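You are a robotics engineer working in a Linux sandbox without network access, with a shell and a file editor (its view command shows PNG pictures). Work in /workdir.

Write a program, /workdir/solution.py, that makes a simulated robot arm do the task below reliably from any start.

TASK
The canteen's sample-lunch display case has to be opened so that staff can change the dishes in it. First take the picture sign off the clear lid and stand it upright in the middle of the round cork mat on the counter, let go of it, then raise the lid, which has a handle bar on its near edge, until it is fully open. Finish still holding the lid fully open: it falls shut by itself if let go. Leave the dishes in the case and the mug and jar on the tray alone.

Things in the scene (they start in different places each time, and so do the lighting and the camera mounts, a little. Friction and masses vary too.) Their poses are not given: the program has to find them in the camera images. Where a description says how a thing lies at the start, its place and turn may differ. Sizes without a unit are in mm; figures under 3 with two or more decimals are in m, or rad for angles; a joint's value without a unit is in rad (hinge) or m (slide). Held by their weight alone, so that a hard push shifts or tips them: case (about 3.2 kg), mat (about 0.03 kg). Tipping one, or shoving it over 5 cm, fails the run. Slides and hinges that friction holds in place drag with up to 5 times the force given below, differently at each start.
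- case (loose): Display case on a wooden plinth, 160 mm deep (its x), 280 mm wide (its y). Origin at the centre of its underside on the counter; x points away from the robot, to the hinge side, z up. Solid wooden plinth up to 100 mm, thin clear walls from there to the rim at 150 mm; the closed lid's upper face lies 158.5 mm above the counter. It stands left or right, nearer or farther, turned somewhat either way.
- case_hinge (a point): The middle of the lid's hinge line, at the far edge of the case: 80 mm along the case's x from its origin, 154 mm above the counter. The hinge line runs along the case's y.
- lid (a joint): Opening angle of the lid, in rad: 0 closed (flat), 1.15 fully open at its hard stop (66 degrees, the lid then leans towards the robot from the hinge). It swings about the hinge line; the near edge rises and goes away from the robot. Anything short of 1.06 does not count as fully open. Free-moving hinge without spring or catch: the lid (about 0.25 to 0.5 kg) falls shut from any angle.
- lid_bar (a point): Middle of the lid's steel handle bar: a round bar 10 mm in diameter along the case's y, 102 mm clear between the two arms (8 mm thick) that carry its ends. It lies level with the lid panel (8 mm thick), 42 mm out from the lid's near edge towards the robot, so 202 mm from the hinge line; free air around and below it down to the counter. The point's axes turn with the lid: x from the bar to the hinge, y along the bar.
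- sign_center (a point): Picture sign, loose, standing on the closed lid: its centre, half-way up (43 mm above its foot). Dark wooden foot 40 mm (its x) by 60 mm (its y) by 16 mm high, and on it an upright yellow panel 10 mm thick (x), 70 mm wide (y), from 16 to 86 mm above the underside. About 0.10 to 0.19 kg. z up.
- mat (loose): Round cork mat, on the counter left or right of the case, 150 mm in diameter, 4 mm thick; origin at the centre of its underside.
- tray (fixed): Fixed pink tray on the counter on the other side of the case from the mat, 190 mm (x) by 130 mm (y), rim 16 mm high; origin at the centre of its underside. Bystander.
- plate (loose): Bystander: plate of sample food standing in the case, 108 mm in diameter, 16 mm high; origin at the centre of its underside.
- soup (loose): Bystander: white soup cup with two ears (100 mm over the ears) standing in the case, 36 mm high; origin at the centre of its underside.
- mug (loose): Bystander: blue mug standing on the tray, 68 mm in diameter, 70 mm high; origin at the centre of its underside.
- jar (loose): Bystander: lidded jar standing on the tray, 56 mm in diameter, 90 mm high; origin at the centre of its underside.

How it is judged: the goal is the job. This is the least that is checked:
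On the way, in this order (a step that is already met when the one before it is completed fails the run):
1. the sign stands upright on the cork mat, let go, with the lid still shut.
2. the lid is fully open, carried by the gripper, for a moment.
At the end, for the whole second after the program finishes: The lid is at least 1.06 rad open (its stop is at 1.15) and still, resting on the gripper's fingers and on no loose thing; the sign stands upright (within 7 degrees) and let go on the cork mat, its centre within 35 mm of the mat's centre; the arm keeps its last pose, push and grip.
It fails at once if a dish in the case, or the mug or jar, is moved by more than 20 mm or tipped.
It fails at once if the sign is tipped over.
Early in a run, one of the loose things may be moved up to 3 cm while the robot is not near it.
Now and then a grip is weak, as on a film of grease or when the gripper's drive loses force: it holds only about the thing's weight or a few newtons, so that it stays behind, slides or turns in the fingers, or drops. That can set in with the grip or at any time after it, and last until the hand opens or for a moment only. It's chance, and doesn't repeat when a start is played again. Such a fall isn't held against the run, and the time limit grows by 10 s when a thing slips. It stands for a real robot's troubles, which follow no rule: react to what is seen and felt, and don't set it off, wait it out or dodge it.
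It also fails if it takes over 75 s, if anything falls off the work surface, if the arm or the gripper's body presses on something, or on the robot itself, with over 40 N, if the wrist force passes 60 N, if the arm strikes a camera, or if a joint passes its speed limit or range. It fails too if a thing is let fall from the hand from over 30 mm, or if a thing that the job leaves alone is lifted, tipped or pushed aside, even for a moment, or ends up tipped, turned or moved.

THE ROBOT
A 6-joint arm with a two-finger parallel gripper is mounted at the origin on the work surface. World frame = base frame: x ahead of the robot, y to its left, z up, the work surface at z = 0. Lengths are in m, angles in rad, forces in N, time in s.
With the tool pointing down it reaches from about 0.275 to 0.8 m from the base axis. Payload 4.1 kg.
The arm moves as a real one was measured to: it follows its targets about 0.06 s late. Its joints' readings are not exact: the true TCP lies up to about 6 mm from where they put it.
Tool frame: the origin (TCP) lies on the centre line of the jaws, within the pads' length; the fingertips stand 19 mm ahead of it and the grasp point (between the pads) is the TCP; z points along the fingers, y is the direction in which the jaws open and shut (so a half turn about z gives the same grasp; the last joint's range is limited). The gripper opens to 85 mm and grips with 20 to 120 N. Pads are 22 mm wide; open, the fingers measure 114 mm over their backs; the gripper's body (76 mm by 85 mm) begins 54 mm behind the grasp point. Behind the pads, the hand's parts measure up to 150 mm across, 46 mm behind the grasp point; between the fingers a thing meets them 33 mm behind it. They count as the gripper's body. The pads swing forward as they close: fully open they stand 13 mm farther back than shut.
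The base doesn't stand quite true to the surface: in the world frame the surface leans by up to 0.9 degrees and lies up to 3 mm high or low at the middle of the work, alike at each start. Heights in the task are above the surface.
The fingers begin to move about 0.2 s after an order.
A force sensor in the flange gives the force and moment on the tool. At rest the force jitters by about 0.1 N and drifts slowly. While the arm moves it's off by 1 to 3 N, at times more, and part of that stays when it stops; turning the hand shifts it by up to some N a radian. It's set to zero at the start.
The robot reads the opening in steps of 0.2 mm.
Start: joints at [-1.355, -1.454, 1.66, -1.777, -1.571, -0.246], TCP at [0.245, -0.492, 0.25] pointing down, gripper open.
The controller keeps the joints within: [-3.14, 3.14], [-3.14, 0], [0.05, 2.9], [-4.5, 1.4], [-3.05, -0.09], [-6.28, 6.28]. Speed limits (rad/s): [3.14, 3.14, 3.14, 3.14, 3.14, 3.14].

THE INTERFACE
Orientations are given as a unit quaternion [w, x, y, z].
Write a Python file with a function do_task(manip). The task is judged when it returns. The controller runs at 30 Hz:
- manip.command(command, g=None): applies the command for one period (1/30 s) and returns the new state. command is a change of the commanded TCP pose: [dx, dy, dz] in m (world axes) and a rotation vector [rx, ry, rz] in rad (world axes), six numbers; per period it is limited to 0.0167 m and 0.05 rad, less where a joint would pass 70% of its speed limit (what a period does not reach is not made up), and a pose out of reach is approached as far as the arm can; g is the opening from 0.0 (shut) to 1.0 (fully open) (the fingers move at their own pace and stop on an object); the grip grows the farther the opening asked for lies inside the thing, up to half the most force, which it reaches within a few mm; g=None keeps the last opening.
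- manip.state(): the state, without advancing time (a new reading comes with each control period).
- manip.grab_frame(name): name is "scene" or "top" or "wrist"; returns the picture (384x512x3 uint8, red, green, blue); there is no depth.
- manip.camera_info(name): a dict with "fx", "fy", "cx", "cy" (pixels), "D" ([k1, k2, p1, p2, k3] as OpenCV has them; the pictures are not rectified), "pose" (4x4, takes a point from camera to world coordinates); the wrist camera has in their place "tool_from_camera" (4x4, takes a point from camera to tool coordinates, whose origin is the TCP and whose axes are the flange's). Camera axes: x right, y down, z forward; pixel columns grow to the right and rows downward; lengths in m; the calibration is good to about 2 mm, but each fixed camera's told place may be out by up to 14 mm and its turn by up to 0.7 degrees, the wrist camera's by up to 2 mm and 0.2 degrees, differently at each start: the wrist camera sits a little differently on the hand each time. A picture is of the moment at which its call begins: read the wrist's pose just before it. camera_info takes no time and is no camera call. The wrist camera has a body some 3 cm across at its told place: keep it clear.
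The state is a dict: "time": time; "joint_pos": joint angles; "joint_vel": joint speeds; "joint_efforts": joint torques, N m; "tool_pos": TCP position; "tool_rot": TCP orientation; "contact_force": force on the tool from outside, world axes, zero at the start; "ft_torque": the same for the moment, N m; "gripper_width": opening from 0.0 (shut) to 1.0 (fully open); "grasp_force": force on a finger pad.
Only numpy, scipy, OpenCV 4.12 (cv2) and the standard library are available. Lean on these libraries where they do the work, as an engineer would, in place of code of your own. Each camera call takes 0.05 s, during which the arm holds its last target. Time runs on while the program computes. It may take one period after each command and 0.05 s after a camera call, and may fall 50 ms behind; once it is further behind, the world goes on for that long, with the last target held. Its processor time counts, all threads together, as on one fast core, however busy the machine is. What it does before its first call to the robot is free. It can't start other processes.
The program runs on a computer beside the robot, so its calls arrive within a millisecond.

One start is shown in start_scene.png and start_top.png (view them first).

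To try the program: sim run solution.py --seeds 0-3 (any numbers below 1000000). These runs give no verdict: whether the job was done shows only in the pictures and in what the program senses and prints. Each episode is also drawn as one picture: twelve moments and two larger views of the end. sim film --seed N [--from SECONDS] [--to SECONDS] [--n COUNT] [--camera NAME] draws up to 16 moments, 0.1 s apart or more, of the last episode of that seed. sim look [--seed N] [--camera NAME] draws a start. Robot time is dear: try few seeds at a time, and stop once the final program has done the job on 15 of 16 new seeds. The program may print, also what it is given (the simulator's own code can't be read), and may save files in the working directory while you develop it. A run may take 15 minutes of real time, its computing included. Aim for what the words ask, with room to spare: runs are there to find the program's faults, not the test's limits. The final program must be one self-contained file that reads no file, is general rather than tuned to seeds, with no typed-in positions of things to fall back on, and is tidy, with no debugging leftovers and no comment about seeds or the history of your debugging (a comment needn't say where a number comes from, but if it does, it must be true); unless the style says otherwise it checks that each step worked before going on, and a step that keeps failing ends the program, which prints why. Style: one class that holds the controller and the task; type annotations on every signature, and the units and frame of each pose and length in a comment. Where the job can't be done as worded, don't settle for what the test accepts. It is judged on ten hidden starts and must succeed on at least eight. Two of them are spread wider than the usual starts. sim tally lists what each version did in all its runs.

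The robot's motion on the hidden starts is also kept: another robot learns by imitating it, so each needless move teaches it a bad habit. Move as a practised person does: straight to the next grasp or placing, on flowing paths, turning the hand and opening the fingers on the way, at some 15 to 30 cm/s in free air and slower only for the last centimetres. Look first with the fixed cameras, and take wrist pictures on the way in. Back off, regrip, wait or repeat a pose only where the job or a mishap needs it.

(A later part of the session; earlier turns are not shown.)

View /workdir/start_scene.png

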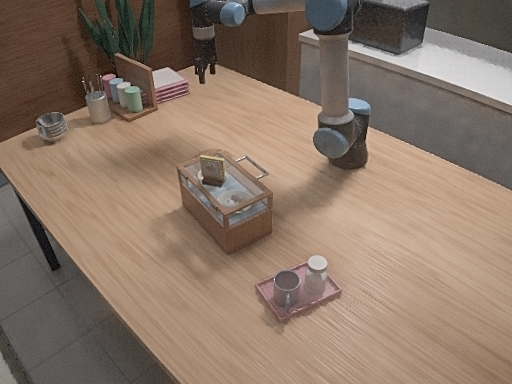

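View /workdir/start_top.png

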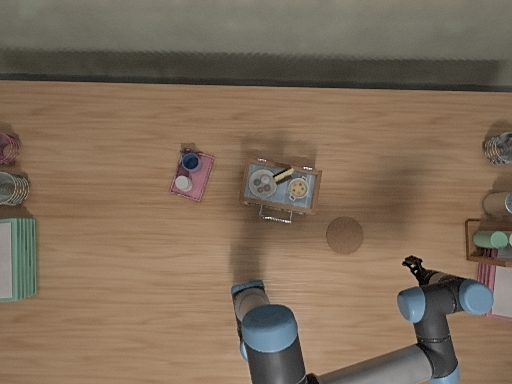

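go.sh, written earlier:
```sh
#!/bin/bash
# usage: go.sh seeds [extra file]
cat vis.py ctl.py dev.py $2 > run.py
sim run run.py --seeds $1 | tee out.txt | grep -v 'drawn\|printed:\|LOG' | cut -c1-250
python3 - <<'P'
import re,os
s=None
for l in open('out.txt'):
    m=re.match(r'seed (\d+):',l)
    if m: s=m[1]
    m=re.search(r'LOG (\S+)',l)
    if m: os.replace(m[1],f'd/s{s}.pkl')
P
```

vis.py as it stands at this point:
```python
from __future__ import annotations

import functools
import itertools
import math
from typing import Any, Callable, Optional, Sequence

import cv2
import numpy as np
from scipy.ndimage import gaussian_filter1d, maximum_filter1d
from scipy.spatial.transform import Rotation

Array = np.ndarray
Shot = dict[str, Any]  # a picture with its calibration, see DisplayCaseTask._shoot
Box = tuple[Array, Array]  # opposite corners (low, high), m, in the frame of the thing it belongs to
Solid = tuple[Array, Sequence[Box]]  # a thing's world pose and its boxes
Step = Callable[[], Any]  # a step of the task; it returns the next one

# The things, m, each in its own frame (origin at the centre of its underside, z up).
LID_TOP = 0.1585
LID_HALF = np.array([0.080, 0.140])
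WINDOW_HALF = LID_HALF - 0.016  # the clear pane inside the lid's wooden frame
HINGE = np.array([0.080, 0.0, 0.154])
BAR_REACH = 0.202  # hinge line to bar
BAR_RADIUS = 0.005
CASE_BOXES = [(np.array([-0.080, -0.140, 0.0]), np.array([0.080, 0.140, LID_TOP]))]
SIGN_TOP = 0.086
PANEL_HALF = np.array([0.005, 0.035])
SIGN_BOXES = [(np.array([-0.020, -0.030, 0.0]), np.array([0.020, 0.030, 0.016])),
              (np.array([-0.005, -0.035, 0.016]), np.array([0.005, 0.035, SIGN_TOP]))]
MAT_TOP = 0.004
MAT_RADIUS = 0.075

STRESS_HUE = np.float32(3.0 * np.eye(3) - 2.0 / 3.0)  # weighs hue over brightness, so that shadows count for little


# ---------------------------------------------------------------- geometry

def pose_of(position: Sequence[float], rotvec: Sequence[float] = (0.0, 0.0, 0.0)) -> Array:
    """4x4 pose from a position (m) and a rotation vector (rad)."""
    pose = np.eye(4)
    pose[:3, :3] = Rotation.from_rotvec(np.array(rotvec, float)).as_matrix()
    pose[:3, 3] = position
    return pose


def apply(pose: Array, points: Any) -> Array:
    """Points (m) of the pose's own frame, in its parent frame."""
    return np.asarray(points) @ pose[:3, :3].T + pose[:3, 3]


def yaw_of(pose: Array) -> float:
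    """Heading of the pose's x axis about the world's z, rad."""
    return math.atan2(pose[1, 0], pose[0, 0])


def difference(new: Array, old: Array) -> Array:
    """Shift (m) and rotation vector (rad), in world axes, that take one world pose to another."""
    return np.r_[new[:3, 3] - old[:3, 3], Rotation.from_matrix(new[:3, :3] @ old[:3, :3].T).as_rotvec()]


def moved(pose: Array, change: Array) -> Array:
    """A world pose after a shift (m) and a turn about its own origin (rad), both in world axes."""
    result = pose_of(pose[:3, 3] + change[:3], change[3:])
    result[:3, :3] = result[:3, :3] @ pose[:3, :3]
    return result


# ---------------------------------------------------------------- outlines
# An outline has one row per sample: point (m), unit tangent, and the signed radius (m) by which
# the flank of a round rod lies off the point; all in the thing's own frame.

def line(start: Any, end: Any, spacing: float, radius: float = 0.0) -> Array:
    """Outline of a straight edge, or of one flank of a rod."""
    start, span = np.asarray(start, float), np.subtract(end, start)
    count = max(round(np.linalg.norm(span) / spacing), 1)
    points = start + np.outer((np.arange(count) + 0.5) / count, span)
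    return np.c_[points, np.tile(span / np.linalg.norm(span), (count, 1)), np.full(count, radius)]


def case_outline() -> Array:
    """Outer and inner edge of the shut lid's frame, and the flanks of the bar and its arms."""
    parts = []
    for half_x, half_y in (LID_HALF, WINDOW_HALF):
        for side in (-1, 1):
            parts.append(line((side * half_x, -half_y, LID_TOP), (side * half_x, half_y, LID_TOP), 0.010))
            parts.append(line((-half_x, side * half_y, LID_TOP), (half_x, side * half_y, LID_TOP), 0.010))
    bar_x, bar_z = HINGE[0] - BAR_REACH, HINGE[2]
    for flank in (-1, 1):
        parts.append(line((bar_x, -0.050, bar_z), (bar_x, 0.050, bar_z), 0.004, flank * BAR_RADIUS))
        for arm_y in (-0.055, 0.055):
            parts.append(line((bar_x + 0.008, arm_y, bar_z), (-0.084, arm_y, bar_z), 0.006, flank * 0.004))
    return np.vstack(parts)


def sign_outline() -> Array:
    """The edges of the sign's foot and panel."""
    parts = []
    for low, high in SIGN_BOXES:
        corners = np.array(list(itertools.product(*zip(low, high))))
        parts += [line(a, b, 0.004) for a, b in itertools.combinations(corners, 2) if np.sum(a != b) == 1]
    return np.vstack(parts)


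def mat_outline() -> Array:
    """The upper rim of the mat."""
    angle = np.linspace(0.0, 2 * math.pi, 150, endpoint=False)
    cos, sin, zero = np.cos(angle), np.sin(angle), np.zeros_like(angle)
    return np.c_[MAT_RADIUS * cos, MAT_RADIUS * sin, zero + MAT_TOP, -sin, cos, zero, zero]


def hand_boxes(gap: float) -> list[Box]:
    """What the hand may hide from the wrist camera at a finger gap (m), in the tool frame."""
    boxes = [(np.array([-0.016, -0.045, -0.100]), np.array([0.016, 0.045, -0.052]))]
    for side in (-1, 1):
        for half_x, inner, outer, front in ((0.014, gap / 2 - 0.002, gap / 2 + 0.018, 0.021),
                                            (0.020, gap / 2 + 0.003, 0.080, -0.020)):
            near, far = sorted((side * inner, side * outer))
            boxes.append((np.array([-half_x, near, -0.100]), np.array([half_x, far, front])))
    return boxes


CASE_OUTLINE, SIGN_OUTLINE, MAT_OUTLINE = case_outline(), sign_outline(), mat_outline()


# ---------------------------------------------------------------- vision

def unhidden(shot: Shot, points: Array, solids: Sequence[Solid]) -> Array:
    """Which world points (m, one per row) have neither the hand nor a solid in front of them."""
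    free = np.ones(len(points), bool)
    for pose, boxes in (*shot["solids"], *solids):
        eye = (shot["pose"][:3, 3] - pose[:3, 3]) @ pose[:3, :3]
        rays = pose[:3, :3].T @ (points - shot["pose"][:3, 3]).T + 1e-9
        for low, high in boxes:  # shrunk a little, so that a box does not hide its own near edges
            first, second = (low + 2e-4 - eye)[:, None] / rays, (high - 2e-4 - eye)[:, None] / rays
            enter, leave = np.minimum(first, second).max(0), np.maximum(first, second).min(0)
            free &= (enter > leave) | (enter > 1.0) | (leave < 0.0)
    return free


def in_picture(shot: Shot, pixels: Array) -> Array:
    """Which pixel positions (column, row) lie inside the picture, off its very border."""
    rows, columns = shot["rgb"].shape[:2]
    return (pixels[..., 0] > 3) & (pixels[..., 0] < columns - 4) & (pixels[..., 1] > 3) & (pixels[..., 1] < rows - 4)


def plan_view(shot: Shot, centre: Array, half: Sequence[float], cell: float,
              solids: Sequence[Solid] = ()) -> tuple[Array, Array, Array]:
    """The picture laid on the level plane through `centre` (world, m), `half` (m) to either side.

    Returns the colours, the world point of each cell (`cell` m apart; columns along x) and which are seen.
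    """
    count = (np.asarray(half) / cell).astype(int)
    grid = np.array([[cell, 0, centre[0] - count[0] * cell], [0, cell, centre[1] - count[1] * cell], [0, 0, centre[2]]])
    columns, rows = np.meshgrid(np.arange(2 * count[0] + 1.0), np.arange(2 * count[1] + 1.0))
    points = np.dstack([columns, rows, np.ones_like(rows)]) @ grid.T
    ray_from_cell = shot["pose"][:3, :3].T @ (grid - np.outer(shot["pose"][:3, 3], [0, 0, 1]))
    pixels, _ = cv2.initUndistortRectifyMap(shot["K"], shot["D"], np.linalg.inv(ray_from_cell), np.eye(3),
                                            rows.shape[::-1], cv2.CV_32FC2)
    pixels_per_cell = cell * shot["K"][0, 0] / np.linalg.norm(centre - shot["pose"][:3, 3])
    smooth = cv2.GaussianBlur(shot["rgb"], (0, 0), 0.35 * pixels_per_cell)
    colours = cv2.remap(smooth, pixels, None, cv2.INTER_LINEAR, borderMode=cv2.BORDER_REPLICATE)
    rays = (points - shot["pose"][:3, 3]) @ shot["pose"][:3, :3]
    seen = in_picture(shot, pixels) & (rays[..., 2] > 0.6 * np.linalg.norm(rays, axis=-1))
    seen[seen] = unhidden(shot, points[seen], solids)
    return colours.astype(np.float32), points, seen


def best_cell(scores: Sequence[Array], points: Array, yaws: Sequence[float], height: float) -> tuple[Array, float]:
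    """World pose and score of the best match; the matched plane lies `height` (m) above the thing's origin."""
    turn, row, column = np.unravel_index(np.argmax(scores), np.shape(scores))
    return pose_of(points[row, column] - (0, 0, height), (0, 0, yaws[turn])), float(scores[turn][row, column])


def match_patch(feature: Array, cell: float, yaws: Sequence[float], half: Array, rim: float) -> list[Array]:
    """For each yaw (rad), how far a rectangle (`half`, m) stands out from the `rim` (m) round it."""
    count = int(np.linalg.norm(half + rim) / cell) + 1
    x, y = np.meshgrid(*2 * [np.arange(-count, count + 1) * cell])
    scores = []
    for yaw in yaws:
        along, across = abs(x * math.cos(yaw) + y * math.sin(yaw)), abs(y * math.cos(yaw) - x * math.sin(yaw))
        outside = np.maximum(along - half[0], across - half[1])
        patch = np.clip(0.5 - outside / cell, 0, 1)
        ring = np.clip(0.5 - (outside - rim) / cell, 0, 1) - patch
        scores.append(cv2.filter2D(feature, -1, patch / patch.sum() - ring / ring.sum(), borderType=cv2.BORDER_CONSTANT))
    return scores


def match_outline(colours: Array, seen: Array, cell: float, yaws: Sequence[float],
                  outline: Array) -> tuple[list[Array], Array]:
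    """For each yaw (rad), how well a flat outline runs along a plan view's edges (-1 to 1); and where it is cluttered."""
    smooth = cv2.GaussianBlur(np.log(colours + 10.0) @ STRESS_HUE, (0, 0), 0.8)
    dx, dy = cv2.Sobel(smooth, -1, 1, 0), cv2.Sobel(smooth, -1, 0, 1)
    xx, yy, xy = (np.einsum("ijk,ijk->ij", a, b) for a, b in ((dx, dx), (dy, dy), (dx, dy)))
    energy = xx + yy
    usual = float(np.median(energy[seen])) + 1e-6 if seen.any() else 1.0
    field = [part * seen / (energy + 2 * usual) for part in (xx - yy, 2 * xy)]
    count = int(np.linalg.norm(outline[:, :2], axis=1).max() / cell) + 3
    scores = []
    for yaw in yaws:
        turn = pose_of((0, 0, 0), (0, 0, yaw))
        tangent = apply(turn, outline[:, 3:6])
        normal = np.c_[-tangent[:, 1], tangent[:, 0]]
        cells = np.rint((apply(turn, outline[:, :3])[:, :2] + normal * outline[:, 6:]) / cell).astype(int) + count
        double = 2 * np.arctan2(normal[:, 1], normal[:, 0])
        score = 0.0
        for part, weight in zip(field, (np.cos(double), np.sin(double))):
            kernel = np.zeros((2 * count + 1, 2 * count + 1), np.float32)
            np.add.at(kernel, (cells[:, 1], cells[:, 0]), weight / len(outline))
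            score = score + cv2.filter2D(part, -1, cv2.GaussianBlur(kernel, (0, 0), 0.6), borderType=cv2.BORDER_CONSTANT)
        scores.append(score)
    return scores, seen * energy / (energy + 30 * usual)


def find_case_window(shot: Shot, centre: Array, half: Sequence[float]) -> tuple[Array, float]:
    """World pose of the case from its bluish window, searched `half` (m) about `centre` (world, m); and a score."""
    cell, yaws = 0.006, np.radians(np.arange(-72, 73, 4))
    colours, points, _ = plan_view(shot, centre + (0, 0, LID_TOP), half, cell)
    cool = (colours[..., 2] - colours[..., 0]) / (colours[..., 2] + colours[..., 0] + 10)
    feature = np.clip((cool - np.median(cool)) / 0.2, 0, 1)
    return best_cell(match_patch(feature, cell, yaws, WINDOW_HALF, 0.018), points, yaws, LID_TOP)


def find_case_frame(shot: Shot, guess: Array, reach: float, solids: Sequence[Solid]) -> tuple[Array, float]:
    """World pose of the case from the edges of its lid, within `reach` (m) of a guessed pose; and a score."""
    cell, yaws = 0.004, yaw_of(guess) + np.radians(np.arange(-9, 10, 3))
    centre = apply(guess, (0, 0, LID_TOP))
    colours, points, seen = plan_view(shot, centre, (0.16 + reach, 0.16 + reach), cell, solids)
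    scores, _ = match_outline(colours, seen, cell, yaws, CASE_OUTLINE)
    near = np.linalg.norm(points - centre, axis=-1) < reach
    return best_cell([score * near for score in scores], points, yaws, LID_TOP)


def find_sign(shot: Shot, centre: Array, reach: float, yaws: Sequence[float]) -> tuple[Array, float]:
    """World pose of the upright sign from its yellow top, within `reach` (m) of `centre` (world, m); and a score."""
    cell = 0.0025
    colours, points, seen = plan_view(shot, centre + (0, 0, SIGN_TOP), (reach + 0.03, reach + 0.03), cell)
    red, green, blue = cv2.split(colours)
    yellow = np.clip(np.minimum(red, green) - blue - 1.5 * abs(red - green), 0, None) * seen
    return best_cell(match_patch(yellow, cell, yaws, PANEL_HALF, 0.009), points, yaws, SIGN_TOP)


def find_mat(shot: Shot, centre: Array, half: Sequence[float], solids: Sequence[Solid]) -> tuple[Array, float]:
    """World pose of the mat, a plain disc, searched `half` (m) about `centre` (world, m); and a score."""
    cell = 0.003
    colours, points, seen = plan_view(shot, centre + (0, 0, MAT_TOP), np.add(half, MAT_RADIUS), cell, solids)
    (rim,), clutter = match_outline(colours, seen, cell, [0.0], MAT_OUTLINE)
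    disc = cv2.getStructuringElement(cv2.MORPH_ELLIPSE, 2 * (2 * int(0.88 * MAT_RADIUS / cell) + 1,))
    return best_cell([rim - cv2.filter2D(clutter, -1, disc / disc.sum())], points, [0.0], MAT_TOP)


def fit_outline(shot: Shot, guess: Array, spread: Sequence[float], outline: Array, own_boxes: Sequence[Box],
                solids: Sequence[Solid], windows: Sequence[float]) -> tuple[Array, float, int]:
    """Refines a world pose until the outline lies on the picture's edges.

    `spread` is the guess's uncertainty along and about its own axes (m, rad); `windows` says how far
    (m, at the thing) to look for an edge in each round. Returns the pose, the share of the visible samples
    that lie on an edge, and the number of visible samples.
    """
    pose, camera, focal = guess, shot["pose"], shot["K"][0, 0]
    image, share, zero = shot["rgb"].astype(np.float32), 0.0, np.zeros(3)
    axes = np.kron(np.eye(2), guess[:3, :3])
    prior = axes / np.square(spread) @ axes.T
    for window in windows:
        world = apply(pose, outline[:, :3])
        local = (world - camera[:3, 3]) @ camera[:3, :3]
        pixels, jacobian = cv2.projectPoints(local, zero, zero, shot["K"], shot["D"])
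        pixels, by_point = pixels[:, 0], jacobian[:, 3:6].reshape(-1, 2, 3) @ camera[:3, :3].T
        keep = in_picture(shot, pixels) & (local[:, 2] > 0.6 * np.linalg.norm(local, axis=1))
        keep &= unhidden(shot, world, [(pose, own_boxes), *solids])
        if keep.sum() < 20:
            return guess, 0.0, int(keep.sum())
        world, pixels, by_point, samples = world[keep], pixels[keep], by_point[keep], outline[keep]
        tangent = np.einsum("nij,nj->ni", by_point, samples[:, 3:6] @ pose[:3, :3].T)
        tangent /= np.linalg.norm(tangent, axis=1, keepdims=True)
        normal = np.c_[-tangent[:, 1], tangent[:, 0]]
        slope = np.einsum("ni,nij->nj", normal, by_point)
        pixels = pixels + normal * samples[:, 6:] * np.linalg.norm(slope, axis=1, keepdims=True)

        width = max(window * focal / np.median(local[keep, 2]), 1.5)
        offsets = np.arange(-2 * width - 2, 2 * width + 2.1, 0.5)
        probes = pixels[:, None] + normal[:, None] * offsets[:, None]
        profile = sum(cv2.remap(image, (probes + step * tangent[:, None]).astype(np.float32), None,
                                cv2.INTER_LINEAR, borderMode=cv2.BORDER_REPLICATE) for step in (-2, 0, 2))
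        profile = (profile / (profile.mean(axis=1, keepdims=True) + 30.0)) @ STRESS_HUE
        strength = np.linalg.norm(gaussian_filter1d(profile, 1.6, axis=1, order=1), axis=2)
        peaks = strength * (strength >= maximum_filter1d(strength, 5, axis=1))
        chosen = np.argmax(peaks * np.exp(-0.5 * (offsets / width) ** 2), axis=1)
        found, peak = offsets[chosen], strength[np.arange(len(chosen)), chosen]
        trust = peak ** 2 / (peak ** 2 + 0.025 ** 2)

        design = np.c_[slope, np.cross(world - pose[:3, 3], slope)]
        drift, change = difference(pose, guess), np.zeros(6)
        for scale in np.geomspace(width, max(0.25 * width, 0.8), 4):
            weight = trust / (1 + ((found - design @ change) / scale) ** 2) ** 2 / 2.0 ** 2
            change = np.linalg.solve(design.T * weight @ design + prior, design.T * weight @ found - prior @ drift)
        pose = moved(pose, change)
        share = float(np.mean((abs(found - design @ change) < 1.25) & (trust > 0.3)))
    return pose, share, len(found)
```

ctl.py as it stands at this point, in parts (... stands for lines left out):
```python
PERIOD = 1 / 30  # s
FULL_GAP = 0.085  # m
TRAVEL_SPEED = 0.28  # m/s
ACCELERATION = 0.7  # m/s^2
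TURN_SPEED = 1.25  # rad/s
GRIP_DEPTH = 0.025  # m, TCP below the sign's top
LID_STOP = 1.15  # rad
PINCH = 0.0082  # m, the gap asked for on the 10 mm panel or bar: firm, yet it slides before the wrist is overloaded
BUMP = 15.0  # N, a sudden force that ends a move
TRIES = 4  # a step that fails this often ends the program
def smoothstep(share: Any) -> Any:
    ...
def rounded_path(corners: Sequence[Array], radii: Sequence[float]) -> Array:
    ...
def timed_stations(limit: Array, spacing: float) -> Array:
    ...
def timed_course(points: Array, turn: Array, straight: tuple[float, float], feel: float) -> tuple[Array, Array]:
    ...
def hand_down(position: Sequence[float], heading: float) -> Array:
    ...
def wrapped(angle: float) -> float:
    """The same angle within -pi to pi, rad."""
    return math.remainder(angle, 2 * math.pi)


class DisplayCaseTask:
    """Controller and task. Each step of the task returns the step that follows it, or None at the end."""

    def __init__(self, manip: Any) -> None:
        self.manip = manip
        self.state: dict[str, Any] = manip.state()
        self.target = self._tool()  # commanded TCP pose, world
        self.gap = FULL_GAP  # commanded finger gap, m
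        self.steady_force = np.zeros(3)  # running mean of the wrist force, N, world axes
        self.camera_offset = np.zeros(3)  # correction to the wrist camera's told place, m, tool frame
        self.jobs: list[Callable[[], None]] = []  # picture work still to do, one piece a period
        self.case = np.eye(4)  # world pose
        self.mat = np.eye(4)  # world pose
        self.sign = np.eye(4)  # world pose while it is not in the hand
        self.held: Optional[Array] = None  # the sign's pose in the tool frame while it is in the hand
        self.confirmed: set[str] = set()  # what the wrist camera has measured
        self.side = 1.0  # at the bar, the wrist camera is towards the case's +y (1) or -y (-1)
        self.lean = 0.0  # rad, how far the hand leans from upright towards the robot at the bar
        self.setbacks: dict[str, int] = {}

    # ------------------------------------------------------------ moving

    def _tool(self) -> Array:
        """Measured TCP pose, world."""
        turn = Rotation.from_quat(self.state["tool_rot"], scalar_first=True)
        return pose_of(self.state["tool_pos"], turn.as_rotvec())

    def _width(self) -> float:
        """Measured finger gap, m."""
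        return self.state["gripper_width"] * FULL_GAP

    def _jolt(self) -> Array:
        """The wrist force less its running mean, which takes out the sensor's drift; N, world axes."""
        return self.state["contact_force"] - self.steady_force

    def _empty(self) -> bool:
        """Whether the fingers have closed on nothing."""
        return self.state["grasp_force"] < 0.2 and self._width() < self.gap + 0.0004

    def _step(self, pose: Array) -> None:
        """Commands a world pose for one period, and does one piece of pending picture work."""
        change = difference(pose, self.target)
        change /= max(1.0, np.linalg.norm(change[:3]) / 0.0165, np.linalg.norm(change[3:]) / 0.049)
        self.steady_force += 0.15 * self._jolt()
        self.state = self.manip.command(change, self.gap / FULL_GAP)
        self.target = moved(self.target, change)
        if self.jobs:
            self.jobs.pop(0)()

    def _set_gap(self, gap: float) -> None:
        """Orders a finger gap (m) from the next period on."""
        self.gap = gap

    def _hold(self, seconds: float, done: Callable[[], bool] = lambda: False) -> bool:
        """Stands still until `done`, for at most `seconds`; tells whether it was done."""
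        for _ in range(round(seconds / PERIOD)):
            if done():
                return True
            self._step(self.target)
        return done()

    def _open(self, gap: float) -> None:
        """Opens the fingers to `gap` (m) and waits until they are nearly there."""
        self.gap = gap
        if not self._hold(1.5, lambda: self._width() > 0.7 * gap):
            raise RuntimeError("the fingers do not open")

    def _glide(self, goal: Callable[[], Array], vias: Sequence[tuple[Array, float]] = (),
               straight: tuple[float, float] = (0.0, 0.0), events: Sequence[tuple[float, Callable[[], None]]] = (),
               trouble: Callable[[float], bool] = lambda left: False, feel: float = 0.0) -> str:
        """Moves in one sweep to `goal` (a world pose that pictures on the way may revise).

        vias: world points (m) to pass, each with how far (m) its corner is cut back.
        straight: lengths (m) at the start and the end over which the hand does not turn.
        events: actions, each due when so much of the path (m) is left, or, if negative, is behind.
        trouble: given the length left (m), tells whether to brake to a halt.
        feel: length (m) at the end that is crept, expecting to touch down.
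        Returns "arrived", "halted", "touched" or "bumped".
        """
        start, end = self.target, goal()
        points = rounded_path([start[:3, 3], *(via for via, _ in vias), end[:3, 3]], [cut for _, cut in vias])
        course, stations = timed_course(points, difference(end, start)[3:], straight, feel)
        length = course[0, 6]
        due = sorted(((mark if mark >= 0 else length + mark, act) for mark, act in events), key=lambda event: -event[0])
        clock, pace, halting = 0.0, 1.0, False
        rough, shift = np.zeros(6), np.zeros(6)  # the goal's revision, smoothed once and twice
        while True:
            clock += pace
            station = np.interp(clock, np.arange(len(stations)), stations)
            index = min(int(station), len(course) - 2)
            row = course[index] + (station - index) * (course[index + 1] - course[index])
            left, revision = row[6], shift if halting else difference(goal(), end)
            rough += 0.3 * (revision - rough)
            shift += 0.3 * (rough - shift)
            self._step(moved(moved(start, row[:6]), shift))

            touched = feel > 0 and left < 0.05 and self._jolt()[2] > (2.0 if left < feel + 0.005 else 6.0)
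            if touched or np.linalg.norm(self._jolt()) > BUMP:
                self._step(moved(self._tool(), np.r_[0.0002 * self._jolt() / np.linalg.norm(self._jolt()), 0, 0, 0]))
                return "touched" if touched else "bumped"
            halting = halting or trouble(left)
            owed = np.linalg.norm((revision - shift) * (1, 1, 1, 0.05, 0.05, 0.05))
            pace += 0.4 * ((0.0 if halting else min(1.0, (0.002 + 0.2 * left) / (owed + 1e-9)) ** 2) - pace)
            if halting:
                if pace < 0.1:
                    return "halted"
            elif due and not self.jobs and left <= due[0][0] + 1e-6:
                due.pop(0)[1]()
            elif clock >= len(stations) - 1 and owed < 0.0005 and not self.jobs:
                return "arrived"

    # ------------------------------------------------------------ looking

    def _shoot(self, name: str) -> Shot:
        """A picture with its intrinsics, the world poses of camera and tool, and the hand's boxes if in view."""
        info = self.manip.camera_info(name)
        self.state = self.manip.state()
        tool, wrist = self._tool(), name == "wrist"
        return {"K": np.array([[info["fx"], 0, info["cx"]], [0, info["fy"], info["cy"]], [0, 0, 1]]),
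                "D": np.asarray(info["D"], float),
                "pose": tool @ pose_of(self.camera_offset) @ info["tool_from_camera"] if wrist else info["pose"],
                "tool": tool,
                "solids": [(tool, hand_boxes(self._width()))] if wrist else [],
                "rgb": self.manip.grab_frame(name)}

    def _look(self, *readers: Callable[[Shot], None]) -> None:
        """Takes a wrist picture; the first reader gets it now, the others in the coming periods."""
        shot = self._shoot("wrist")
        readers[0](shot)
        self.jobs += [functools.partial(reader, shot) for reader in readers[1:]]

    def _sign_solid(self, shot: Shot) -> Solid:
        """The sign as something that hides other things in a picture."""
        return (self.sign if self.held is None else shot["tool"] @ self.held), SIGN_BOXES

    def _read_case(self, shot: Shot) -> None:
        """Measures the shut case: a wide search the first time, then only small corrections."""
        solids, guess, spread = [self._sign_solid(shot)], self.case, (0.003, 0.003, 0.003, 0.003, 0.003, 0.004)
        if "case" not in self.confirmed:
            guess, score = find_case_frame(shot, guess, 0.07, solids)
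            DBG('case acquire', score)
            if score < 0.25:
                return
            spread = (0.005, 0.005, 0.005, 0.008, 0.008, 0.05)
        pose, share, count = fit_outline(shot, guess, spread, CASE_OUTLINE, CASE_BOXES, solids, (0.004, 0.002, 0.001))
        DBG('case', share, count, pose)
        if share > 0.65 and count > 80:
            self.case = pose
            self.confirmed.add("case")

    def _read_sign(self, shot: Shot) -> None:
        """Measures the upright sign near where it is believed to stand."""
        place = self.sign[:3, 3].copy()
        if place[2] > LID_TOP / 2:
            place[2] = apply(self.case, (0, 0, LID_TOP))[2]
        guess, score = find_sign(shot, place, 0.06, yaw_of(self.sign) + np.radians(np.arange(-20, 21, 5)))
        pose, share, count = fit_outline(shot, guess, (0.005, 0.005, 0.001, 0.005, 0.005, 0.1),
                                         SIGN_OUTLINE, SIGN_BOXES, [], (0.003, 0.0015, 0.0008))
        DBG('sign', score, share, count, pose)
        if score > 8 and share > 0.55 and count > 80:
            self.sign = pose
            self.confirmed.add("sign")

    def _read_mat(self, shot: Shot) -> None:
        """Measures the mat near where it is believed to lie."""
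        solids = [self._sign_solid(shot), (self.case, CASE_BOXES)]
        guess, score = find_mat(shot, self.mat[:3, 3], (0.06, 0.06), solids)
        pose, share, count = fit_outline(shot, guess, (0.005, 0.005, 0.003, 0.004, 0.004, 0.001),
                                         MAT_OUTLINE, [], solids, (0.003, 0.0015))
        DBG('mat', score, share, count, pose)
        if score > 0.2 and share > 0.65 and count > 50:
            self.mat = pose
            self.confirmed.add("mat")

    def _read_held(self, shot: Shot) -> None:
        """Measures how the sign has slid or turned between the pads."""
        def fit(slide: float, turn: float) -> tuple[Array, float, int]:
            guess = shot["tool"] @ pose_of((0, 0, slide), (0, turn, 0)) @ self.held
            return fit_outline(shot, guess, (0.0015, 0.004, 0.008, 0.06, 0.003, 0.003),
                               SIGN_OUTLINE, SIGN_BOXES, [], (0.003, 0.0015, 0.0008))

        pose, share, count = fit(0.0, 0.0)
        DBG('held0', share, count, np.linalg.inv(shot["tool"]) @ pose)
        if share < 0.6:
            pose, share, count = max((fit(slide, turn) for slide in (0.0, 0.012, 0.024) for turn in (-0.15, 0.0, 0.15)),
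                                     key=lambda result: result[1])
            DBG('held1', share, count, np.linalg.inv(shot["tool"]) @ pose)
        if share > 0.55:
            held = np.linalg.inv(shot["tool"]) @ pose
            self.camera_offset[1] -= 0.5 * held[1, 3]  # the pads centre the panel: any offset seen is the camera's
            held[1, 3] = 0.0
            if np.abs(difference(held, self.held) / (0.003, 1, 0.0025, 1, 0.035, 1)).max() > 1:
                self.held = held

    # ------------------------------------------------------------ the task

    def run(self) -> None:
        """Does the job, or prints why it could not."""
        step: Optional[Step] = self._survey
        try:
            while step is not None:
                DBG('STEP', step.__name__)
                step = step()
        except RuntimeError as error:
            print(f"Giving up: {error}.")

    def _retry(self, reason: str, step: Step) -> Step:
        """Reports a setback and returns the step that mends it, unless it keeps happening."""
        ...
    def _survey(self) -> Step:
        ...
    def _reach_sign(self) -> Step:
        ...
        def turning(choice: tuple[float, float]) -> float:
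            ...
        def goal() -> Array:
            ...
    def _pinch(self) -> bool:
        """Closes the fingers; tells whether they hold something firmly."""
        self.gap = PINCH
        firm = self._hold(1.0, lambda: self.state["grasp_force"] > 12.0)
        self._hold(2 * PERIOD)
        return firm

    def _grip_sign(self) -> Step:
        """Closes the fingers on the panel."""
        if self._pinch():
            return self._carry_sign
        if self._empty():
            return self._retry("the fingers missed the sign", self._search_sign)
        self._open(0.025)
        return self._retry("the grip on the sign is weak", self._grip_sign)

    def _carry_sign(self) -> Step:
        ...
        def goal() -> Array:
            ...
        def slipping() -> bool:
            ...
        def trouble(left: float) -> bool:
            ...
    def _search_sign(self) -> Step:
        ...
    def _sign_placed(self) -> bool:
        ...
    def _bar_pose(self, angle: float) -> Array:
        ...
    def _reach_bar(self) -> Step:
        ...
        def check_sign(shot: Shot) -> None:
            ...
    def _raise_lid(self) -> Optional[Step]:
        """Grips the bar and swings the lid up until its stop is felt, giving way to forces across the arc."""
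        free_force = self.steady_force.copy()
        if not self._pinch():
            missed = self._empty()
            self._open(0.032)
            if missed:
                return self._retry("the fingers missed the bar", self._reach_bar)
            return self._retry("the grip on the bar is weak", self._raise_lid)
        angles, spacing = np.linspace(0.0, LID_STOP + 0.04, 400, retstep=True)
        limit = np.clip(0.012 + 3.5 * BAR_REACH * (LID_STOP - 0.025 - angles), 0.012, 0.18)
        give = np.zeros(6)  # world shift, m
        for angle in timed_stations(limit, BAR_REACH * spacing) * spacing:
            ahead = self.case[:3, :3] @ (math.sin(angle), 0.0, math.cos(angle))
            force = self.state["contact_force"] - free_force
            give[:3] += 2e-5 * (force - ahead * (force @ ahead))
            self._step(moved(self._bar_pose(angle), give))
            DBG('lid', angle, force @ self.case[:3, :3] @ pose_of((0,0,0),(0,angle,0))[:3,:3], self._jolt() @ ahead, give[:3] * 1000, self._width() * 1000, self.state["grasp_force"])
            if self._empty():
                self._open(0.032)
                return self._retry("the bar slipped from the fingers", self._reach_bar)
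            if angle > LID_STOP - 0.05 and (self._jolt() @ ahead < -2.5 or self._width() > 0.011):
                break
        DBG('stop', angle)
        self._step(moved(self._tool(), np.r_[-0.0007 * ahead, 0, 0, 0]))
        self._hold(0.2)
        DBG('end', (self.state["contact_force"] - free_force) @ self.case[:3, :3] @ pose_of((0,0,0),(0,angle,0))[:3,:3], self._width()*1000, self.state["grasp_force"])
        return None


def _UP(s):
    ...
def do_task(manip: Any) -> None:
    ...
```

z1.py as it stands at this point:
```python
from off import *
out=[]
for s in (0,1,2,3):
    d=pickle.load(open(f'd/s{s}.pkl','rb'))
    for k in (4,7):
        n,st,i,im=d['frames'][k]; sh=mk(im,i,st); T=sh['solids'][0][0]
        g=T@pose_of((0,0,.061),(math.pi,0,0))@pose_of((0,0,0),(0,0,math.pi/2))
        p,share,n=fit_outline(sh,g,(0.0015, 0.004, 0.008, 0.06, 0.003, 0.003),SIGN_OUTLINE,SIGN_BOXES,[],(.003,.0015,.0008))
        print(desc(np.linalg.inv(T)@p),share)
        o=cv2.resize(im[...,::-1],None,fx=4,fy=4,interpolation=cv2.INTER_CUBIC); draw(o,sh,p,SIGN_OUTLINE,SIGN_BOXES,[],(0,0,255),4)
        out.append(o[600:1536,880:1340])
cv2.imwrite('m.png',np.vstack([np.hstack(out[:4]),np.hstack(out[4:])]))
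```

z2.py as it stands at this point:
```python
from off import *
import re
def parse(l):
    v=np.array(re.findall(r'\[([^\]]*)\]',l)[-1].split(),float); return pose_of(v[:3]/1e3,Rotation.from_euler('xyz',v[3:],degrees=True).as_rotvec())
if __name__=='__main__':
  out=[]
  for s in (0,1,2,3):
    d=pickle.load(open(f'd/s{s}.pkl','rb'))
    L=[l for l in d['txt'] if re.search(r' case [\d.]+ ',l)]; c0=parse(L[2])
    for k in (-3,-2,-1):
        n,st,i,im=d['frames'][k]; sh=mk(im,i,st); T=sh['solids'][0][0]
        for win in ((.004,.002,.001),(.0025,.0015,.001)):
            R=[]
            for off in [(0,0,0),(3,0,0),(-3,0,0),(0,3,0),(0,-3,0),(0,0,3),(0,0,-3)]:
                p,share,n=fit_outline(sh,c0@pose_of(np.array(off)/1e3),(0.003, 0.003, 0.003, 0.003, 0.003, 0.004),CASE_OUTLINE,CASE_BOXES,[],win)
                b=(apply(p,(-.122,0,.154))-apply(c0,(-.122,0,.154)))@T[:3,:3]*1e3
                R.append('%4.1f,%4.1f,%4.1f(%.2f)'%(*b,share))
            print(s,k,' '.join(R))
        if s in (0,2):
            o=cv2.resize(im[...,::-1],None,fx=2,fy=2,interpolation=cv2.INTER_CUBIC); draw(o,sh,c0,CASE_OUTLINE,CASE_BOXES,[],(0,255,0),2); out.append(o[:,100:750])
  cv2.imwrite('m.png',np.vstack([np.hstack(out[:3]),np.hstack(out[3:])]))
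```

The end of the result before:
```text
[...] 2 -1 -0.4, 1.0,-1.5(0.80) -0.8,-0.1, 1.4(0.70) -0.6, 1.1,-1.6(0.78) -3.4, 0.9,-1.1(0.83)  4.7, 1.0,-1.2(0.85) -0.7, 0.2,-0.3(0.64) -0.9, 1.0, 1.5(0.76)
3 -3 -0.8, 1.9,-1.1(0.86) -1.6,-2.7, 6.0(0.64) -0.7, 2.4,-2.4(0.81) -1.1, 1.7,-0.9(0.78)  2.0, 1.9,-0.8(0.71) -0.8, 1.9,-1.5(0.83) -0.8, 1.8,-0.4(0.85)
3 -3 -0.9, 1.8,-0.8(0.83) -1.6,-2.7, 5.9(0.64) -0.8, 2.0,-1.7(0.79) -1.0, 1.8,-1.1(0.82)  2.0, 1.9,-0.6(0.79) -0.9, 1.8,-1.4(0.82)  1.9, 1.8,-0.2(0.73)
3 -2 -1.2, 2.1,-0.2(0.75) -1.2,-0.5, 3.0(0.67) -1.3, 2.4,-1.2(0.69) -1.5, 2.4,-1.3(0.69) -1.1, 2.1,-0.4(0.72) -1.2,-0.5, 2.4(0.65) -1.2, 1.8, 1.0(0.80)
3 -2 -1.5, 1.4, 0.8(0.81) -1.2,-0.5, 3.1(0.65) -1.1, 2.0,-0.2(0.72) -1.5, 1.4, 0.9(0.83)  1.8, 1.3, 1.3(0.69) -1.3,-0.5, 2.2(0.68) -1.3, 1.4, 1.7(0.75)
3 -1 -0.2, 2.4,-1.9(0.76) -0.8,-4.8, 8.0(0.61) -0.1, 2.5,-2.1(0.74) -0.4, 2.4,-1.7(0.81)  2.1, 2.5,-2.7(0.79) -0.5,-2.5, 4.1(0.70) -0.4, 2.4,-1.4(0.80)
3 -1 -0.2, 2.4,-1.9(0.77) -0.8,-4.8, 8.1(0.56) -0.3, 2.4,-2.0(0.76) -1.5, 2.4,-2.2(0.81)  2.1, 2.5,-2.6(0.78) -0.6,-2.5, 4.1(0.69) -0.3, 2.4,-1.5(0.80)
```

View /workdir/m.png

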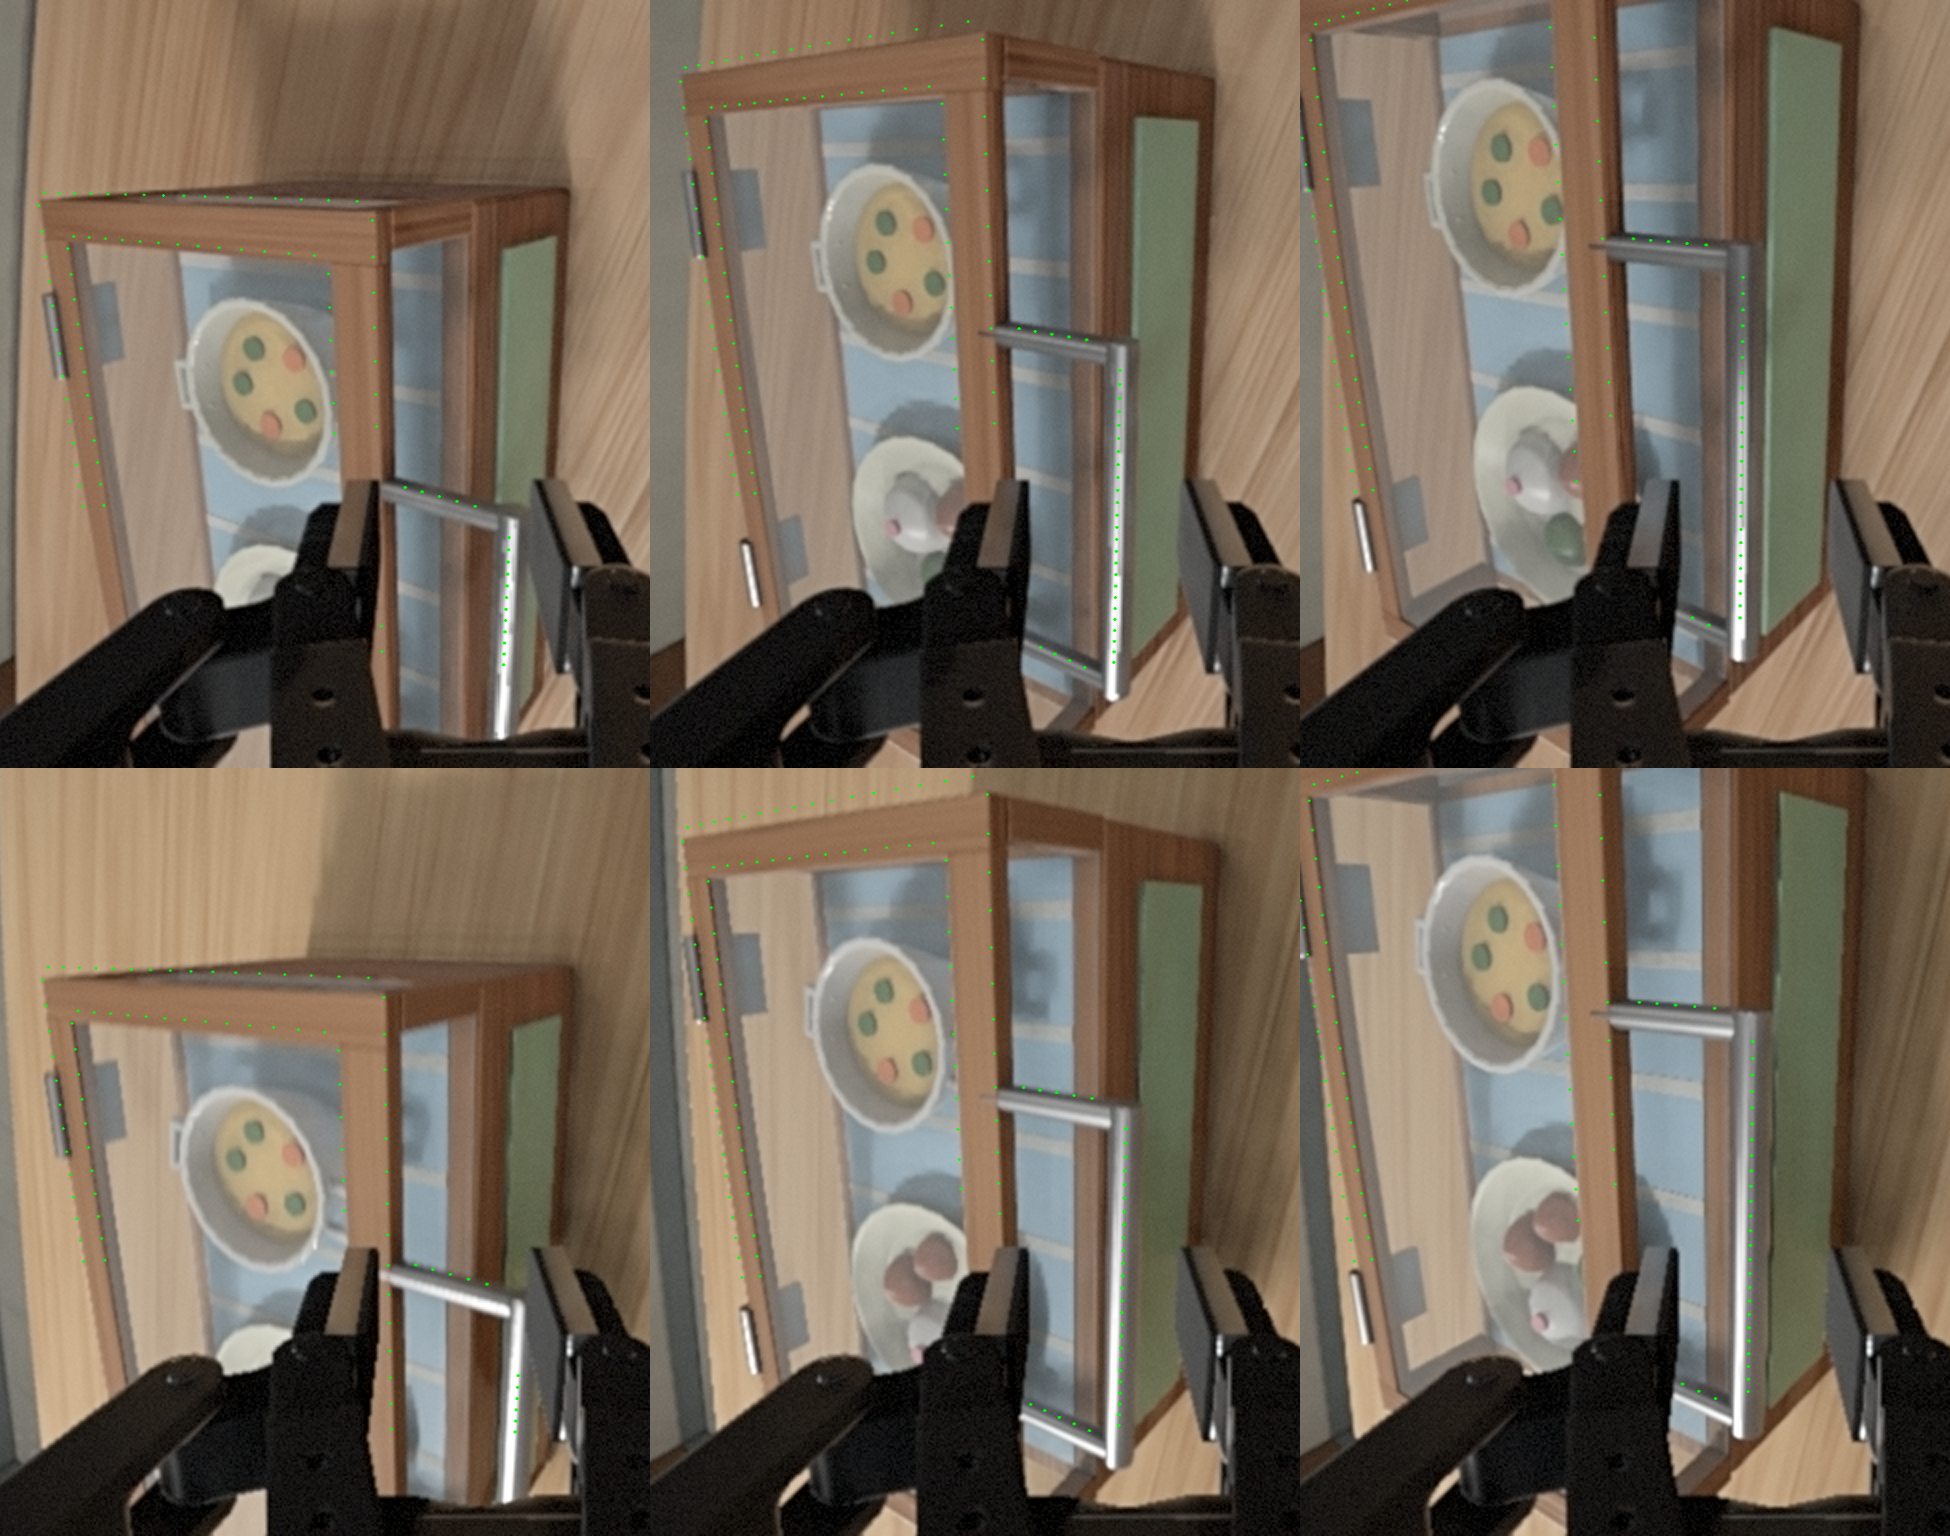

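```bash
cd /workdir; python3 - <<'E'
s=open('vis.py').read()
s=s.replace("count = max(round(np.linalg.norm(span) / spacing), 1)","count = max(round(np.linalg.norm(span) / spacing), 6)")
s+='''

def best_fit(shot: Shot, guesses: Sequence[Array], spread: Sequence[float], outline: Array,
             own_boxes: Sequence[Box], solids: Sequence[Solid]) -> tuple[Array, float, int]:
    """The best fit_outline from several guessed world poses, as close parallel edges can mislead a single one."""
    return max((fit_outline(shot, guess, spread, outline, own_boxes, solids) for guess in guesses),
               key=lambda fit: fit[1] * min(fit[2], 60))
'''
s=s.replace("solids: Sequence[Solid], windows: Sequence[float]) -> tuple[Array, float, int]:","solids: Sequence[Solid]) -> tuple[Array, float, int]:")
s=s.replace("""(m, rad); `windows` says how far
    (m, at the thing) to look for an edge in each round. Returns the pose, the share of the visible samples
    that lie on an edge, and the number of visible samples.""","""(m, rad). Returns the pose, the share
    of the visible samples that lie on an edge, and the number of visible samples.""")
s=s.replace("for window in windows:","for window in (0.003, 0.0015, 0.0008):  # m at the thing: how far each round looks for an edge")
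open('vis.py','w').write(s)
s=open('ctl.py').read()
a=s.index("    def _read_case"); b=s.index("    # ------------------------------------------------------------ the task")
s=s[:a]+'''    def _read_case(self, shot: Shot) -> None:
        """Measures the shut case: a wide search the first time, then only small corrections."""
        solids, spread = [self._sign_solid(shot)], (0.003, 0.003, 0.003, 0.003, 0.003, 0.004)
        guesses = [self.case @ pose_of((x, y, 0)) for x, y in ((0, 0), (0.004, 0), (-0.004, 0), (0, 0.004), (0, -0.004))]
        if "case" not in self.confirmed:
            guess, score = find_case_frame(shot, self.case, 0.07, solids)
            DBG('case acquire', score)
            if score < 0.25:
                return
            guesses, spread = [guess], (0.005, 0.005, 0.005, 0.008, 0.008, 0.05)
        pose, share, count = best_fit(shot, guesses, spread, CASE_OUTLINE, CASE_BOXES, solids)
        DBG('case', share, count, pose)
        if share > 0.65 and count > 80:
            self.case = pose
            self.confirmed.add("case")

    def _read_sign(self, shot: Shot) -> None:
        """Measures the upright sign near where it is believed to stand."""
        place = self.sign[:3, 3].copy()
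        if place[2] > LID_TOP / 2:
            place[2] = apply(self.case, (0, 0, LID_TOP))[2]
        guess, score = find_sign(shot, place, 0.06, yaw_of(self.sign) + np.radians(np.arange(-20, 21, 5)))
        guesses = [guess @ pose_of((0, along, 0)) for along in (0.0, -0.007, 0.007, -0.014, 0.014)]
        pose, share, count = best_fit(shot, guesses, (0.005, 0.005, 0.001, 0.005, 0.005, 0.1), SIGN_OUTLINE, SIGN_BOXES, [])
        DBG('sign', score, share, count, pose)
        if score > 8 and share > 0.6 and count > 80:
            self.sign = pose
            self.confirmed.add("sign")

    def _read_mat(self, shot: Shot) -> None:
        """Measures the mat near where it is believed to lie."""
        solids = [self._sign_solid(shot), (self.case, CASE_BOXES)]
        guess, score = find_mat(shot, self.mat[:3, 3], (0.06, 0.06), solids)
        pose, share, count = fit_outline(shot, guess, (0.005, 0.005, 0.003, 0.004, 0.004, 0.001), MAT_OUTLINE, [], solids)
        DBG('mat', score, share, count, pose)
        if score > 0.2 and share > 0.6 and count > 50:
            self.mat = pose
            self.confirmed.add("mat")

    def _fit_held(self, shot: Shot, slides: Sequence[float], turns: Sequence[float]) -> tuple[Array, float]:
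        """The sign's apparent pose in the tool frame, tried slid (m) and turned (rad) between the pads; and a score."""
        guesses = [shot["tool"] @ pose_of((0, 0, slide), (0, turn, 0)) @ self.held @ self.held_bias
                   for slide in slides for turn in turns]
        pose, share, _ = best_fit(shot, guesses, (0.0015, 0.003, 0.008, 0.04, 0.003, 0.003), SIGN_OUTLINE, SIGN_BOXES, [])
        DBG('held', len(guesses), share, np.linalg.inv(shot["tool"]) @ pose)
        return np.linalg.inv(shot["tool"]) @ pose, share

    def _read_grip(self, shot: Shot) -> None:
        """Notes how the sign looks when just gripped. The pads centre it, so any offset across is the camera's."""
        self.held_bias = np.eye(4)
        seen, share = self._fit_held(shot, (0.0, -0.004, 0.004), (0.0,))
        if share > 0.6:
            self.camera_offset[1] -= seen[1, 3]
            seen[1, 3] = 0.0
            self.held_bias = np.linalg.inv(self.held) @ seen

    def _read_held(self, shot: Shot) -> None:
        """Measures whether the sign has slid or turned between the pads."""
        seen, share = self._fit_held(shot, (0.0, 0.007), (0.0,))
        if share < 0.65:
            seen, share = self._fit_held(shot, (0.0, 0.008, 0.016, 0.026), (-0.14, 0.0, 0.14))
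        held = seen @ np.linalg.inv(self.held_bias)
        change = abs(difference(held, self.held))
        if share > 0.6 and (max(change[0], change[2]) > 0.003 or change[4] > 0.035):
            self.held = held
            DBG('HELD CHANGED', held)

'''+s[b:]
s=s.replace("""        self.confirmed: set""","""        self.held_bias = np.eye(4)  # how the camera's view of the gripped sign is off, in the sign's frame
        self.confirmed: set""")
s=s.replace("""        firm = self._hold(1.0, lambda: self.state["grasp_force"] > 12.0)
        self._hold(2 * PERIOD)
        return firm
""","""        return self._hold(1.0, lambda: self.state["grasp_force"] > 12.0)
""")
s=s.replace("""        if self._pinch():
            return self._carry_sign""","""        if self._pinch():
            self._hold(PERIOD)
            self._look(self._read_grip)
            return self._carry_sign""")
s=s.replace("""            return self._retry("the grip on the bar is weak", self._raise_lid)
""","""            return self._retry("the grip on the bar is weak", self._raise_lid)
""")
open('ctl.py','w').write(s)
E
cat > summ.py <<'E'
import pickle,sys,re,numpy as np
for s in sys.argv[1:]:
    d=pickle.load(open(f'd/s{s}.pkl','rb')); T=d['txt']
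    def sh(k,i): return ' '.join(l.split()[i][1:4] for l in T if l.split()[1]==k and l.split()[2]!='acquire')
    held=' '.join('%s/%s'%(l.split()[6],l.split()[7]) for l in T if l.split()[1]=='held')
    lid=np.array([[float(x) for x in re.findall(r'\[([^\]]*)\]',l)[0].split()] for l in T if l.split()[1]=='lid'])
    print(s,'case',sh('case',2),'| sign',sh('sign',3),'| mat',sh('mat',3),'| held',held)
    gf=[x[2]['grasp_force'] for x in d['log']]
    print('    ',' '.join(l.split(' ',1)[1][:40] for l in T if l.split()[1] in('stop','end','lean','HELD')), [l.split()[2] for l in T if l.split()[1]=='carry'], 'lidF',abs(lid).max(0) if len(lid) else '', 'close',lid[0] if len(lid) else '')
E
./go.sh 7-14; python3 summ.py $(seq 7 14)
```

```text
seed 7: ran (15.9 s, 0.12 s of it while the program computed)
  peaks (forces smoothed over 0.04 s; joint_speed as a share of its limit): {'wrist_N': 12.08, 'joint_speed': 0.3}
seed 8: ran (14.82 s, 0.1 s of it while the program computed)
  peaks (forces smoothed over 0.04 s; joint_speed as a share of its limit): {'wrist_N': 11.66, 'joint_speed': 0.41}
seed 9: ran (14.98 s, 0.1 s of it while the program computed)
  peaks (forces smoothed over 0.04 s; joint_speed as a share of its limit): {'wrist_N': 10.64, 'joint_speed': 0.42}
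seed 10: ran (14.19 s, 0.11 s of it while the program computed)
  peaks (forces smoothed over 0.04 s; joint_speed as a share of its limit): {'wrist_N': 7.16, 'joint_speed': 0.53}
seed 11: ran (14.81 s, 0.06 s of it while the program computed)
  peaks (forces smoothed over 0.04 s; joint_speed as a share of its limit): {'wrist_N': 7.11, 'joint_speed': 0.47}
seed 12: ran (15.35 s, 0.1 s of it while the program computed)
  peaks (forces smoothed over 0.04 s; joint_speed as a share of its limit): {'wrist_N': 8.41, 'joint_speed': 0.55}
seed 13: ran (15.87 s, 0.08 s of it while the program computed)
  peaks (forces smoothed over 0.04 s; joint_speed as a share of its limit): {'wrist_N': 11.24, 'joint_speed': 0.36}
seed 14: ran (15.31 s, 0.09 s of it while the program computed)
  peaks (forces smoothed over 0.04 s; joint_speed as a share of its limit): {'wrist_N': 6.99, 'joint_speed': 0.56}
8 run
7 case .82 .90 .87 .76 .85 .77 | sign .86 .74 .85 .77 | mat .85 .85 .73 | held 59.1/-179.6 58.8/-179.5 65.0/-178.8 63.1/-179.8 66.4/-178.2
     HELD CHANGED [-1.6 0.4 66.9 -179.2 -0.0  lean 0.611 -1.000 [0.0 0.4 0.0] stop 1.159 end [-1.8 -0.3 -2.0] 8.761 26.504 ['arrived'] lidF [ 7.9  2.9 12. ] close [-4.8  2.3 12. ]
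8 case .72 .70 .80 .76 .79 .91 | sign .34 .35 .80 .74 | mat .84 .81 .59 | held 63.2/180.0 63.4/-179.9 63.3/-179.9 64.2/180.0 63.1/-179.9
     lean 0.611 -1.000 [0.0 -0.2 0.0] stop 1.155 end [-1.4 -0.3 -1.4] 8.761 28.179 ['touched'] lidF [6.  2.8 4.7] close [3.3 0.6 3.3]
9 case .96 .91 .88 .90 .83 .87 | sign .45 .81 .84 .73 | mat .80 .75 .75 | held 63.9/179.6 63.8/179.6 63.8/-179.8 63.8/-179.7 65.0/179.3
     lean 0.576 -1.000 [0.0 -1.4 0.0] stop 1.155 end [-1.3 0.2 -1.4] 8.761 28.043 ['touched'] lidF [5.9 2.2 4.9] close [2.5 0.5 1.9]
10 case .79 .92 .82 .93 .82 .89 | sign .86 .88 .84 .77 | mat .75 .56 .45 | held 63.8/-179.9 64.7/-179.0 63.3/-179.9 65.0/180.0 64.6/179.7
     lean 0.611 1.000 [0.0 0.6 0.0] stop 1.155 end [-1.2 0.0 -1.2] 8.761 28.111 ['touched'] lidF [6.4 3.1 4.9] close [1.7 0.6 2.2]
11 case .46 .54 .83 .66 .74 .76 | sign .39 .33 .75 .81 | mat .95 .97 .97 | held 63.7/180.0 64.0/179.8 63.5/179.8 63.6/179.7 63.6/179.7
     lean 0.611 -1.000 [0.0 -1.5 0.0] stop 1.157 end [-1.3 -0.2 -2.0] 8.761 27.368 ['touched'] lidF [7.1 4.1 5.7] close [ 0.5 -1.6  5.7]
12 case .81 .80 .77 .95 .91 .73 | sign .61 .74 .84 .84 | mat .00 .00 .96 | held 63.1/179.9 63.7/179.8 68.4/-179.0 69.7/-178.1 70.7/-177.3
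     HELD CHANGED [-1.5 -0.5 66.2 -178.9 -0.0 lean 0.611 1.000 [0.0 -0.7 0.0] stop 1.159 end [-2.1 0.2 -1.5] 8.761 26.615 ['touched'] lidF [9.4 2.1 6.4] close [ 0.8 -1.   6.4]
13 case .90 .92 .88 .75 .81 .82 | sign .37 .87 .79 .70 | mat .74 .85 .81 | held 63.0/-180.0 64.3/-179.4 64.8/179.1 64.2/-179.5 64.8/179.9
     lean 0.611 -1.000 [0.0 -1.3 0.0] stop 1.159 end [-0.8 -0.2 -1.8] 8.761 27.325 ['touched'] lidF [ 7.8  3.2 10. ] close [-4.7  1.4 10. ]
14 case .91 .91 .85 .85 .88 .91 | sign .79 .82 .81 .79 | mat .74 .74 .59 | held 63.7/179.9 64.5/179.9 63.4/179.9 63.7/179.9 63.8/179.9
     lean 0.611 -1.000 [0.0 -1.3 0.0] stop 1.153 end [-1.7 -0.2 -1.9] 8.761 28.252 ['touched'] lidF [6.7 3.5 5. ] close [-3.6 -0.   0.7]
```

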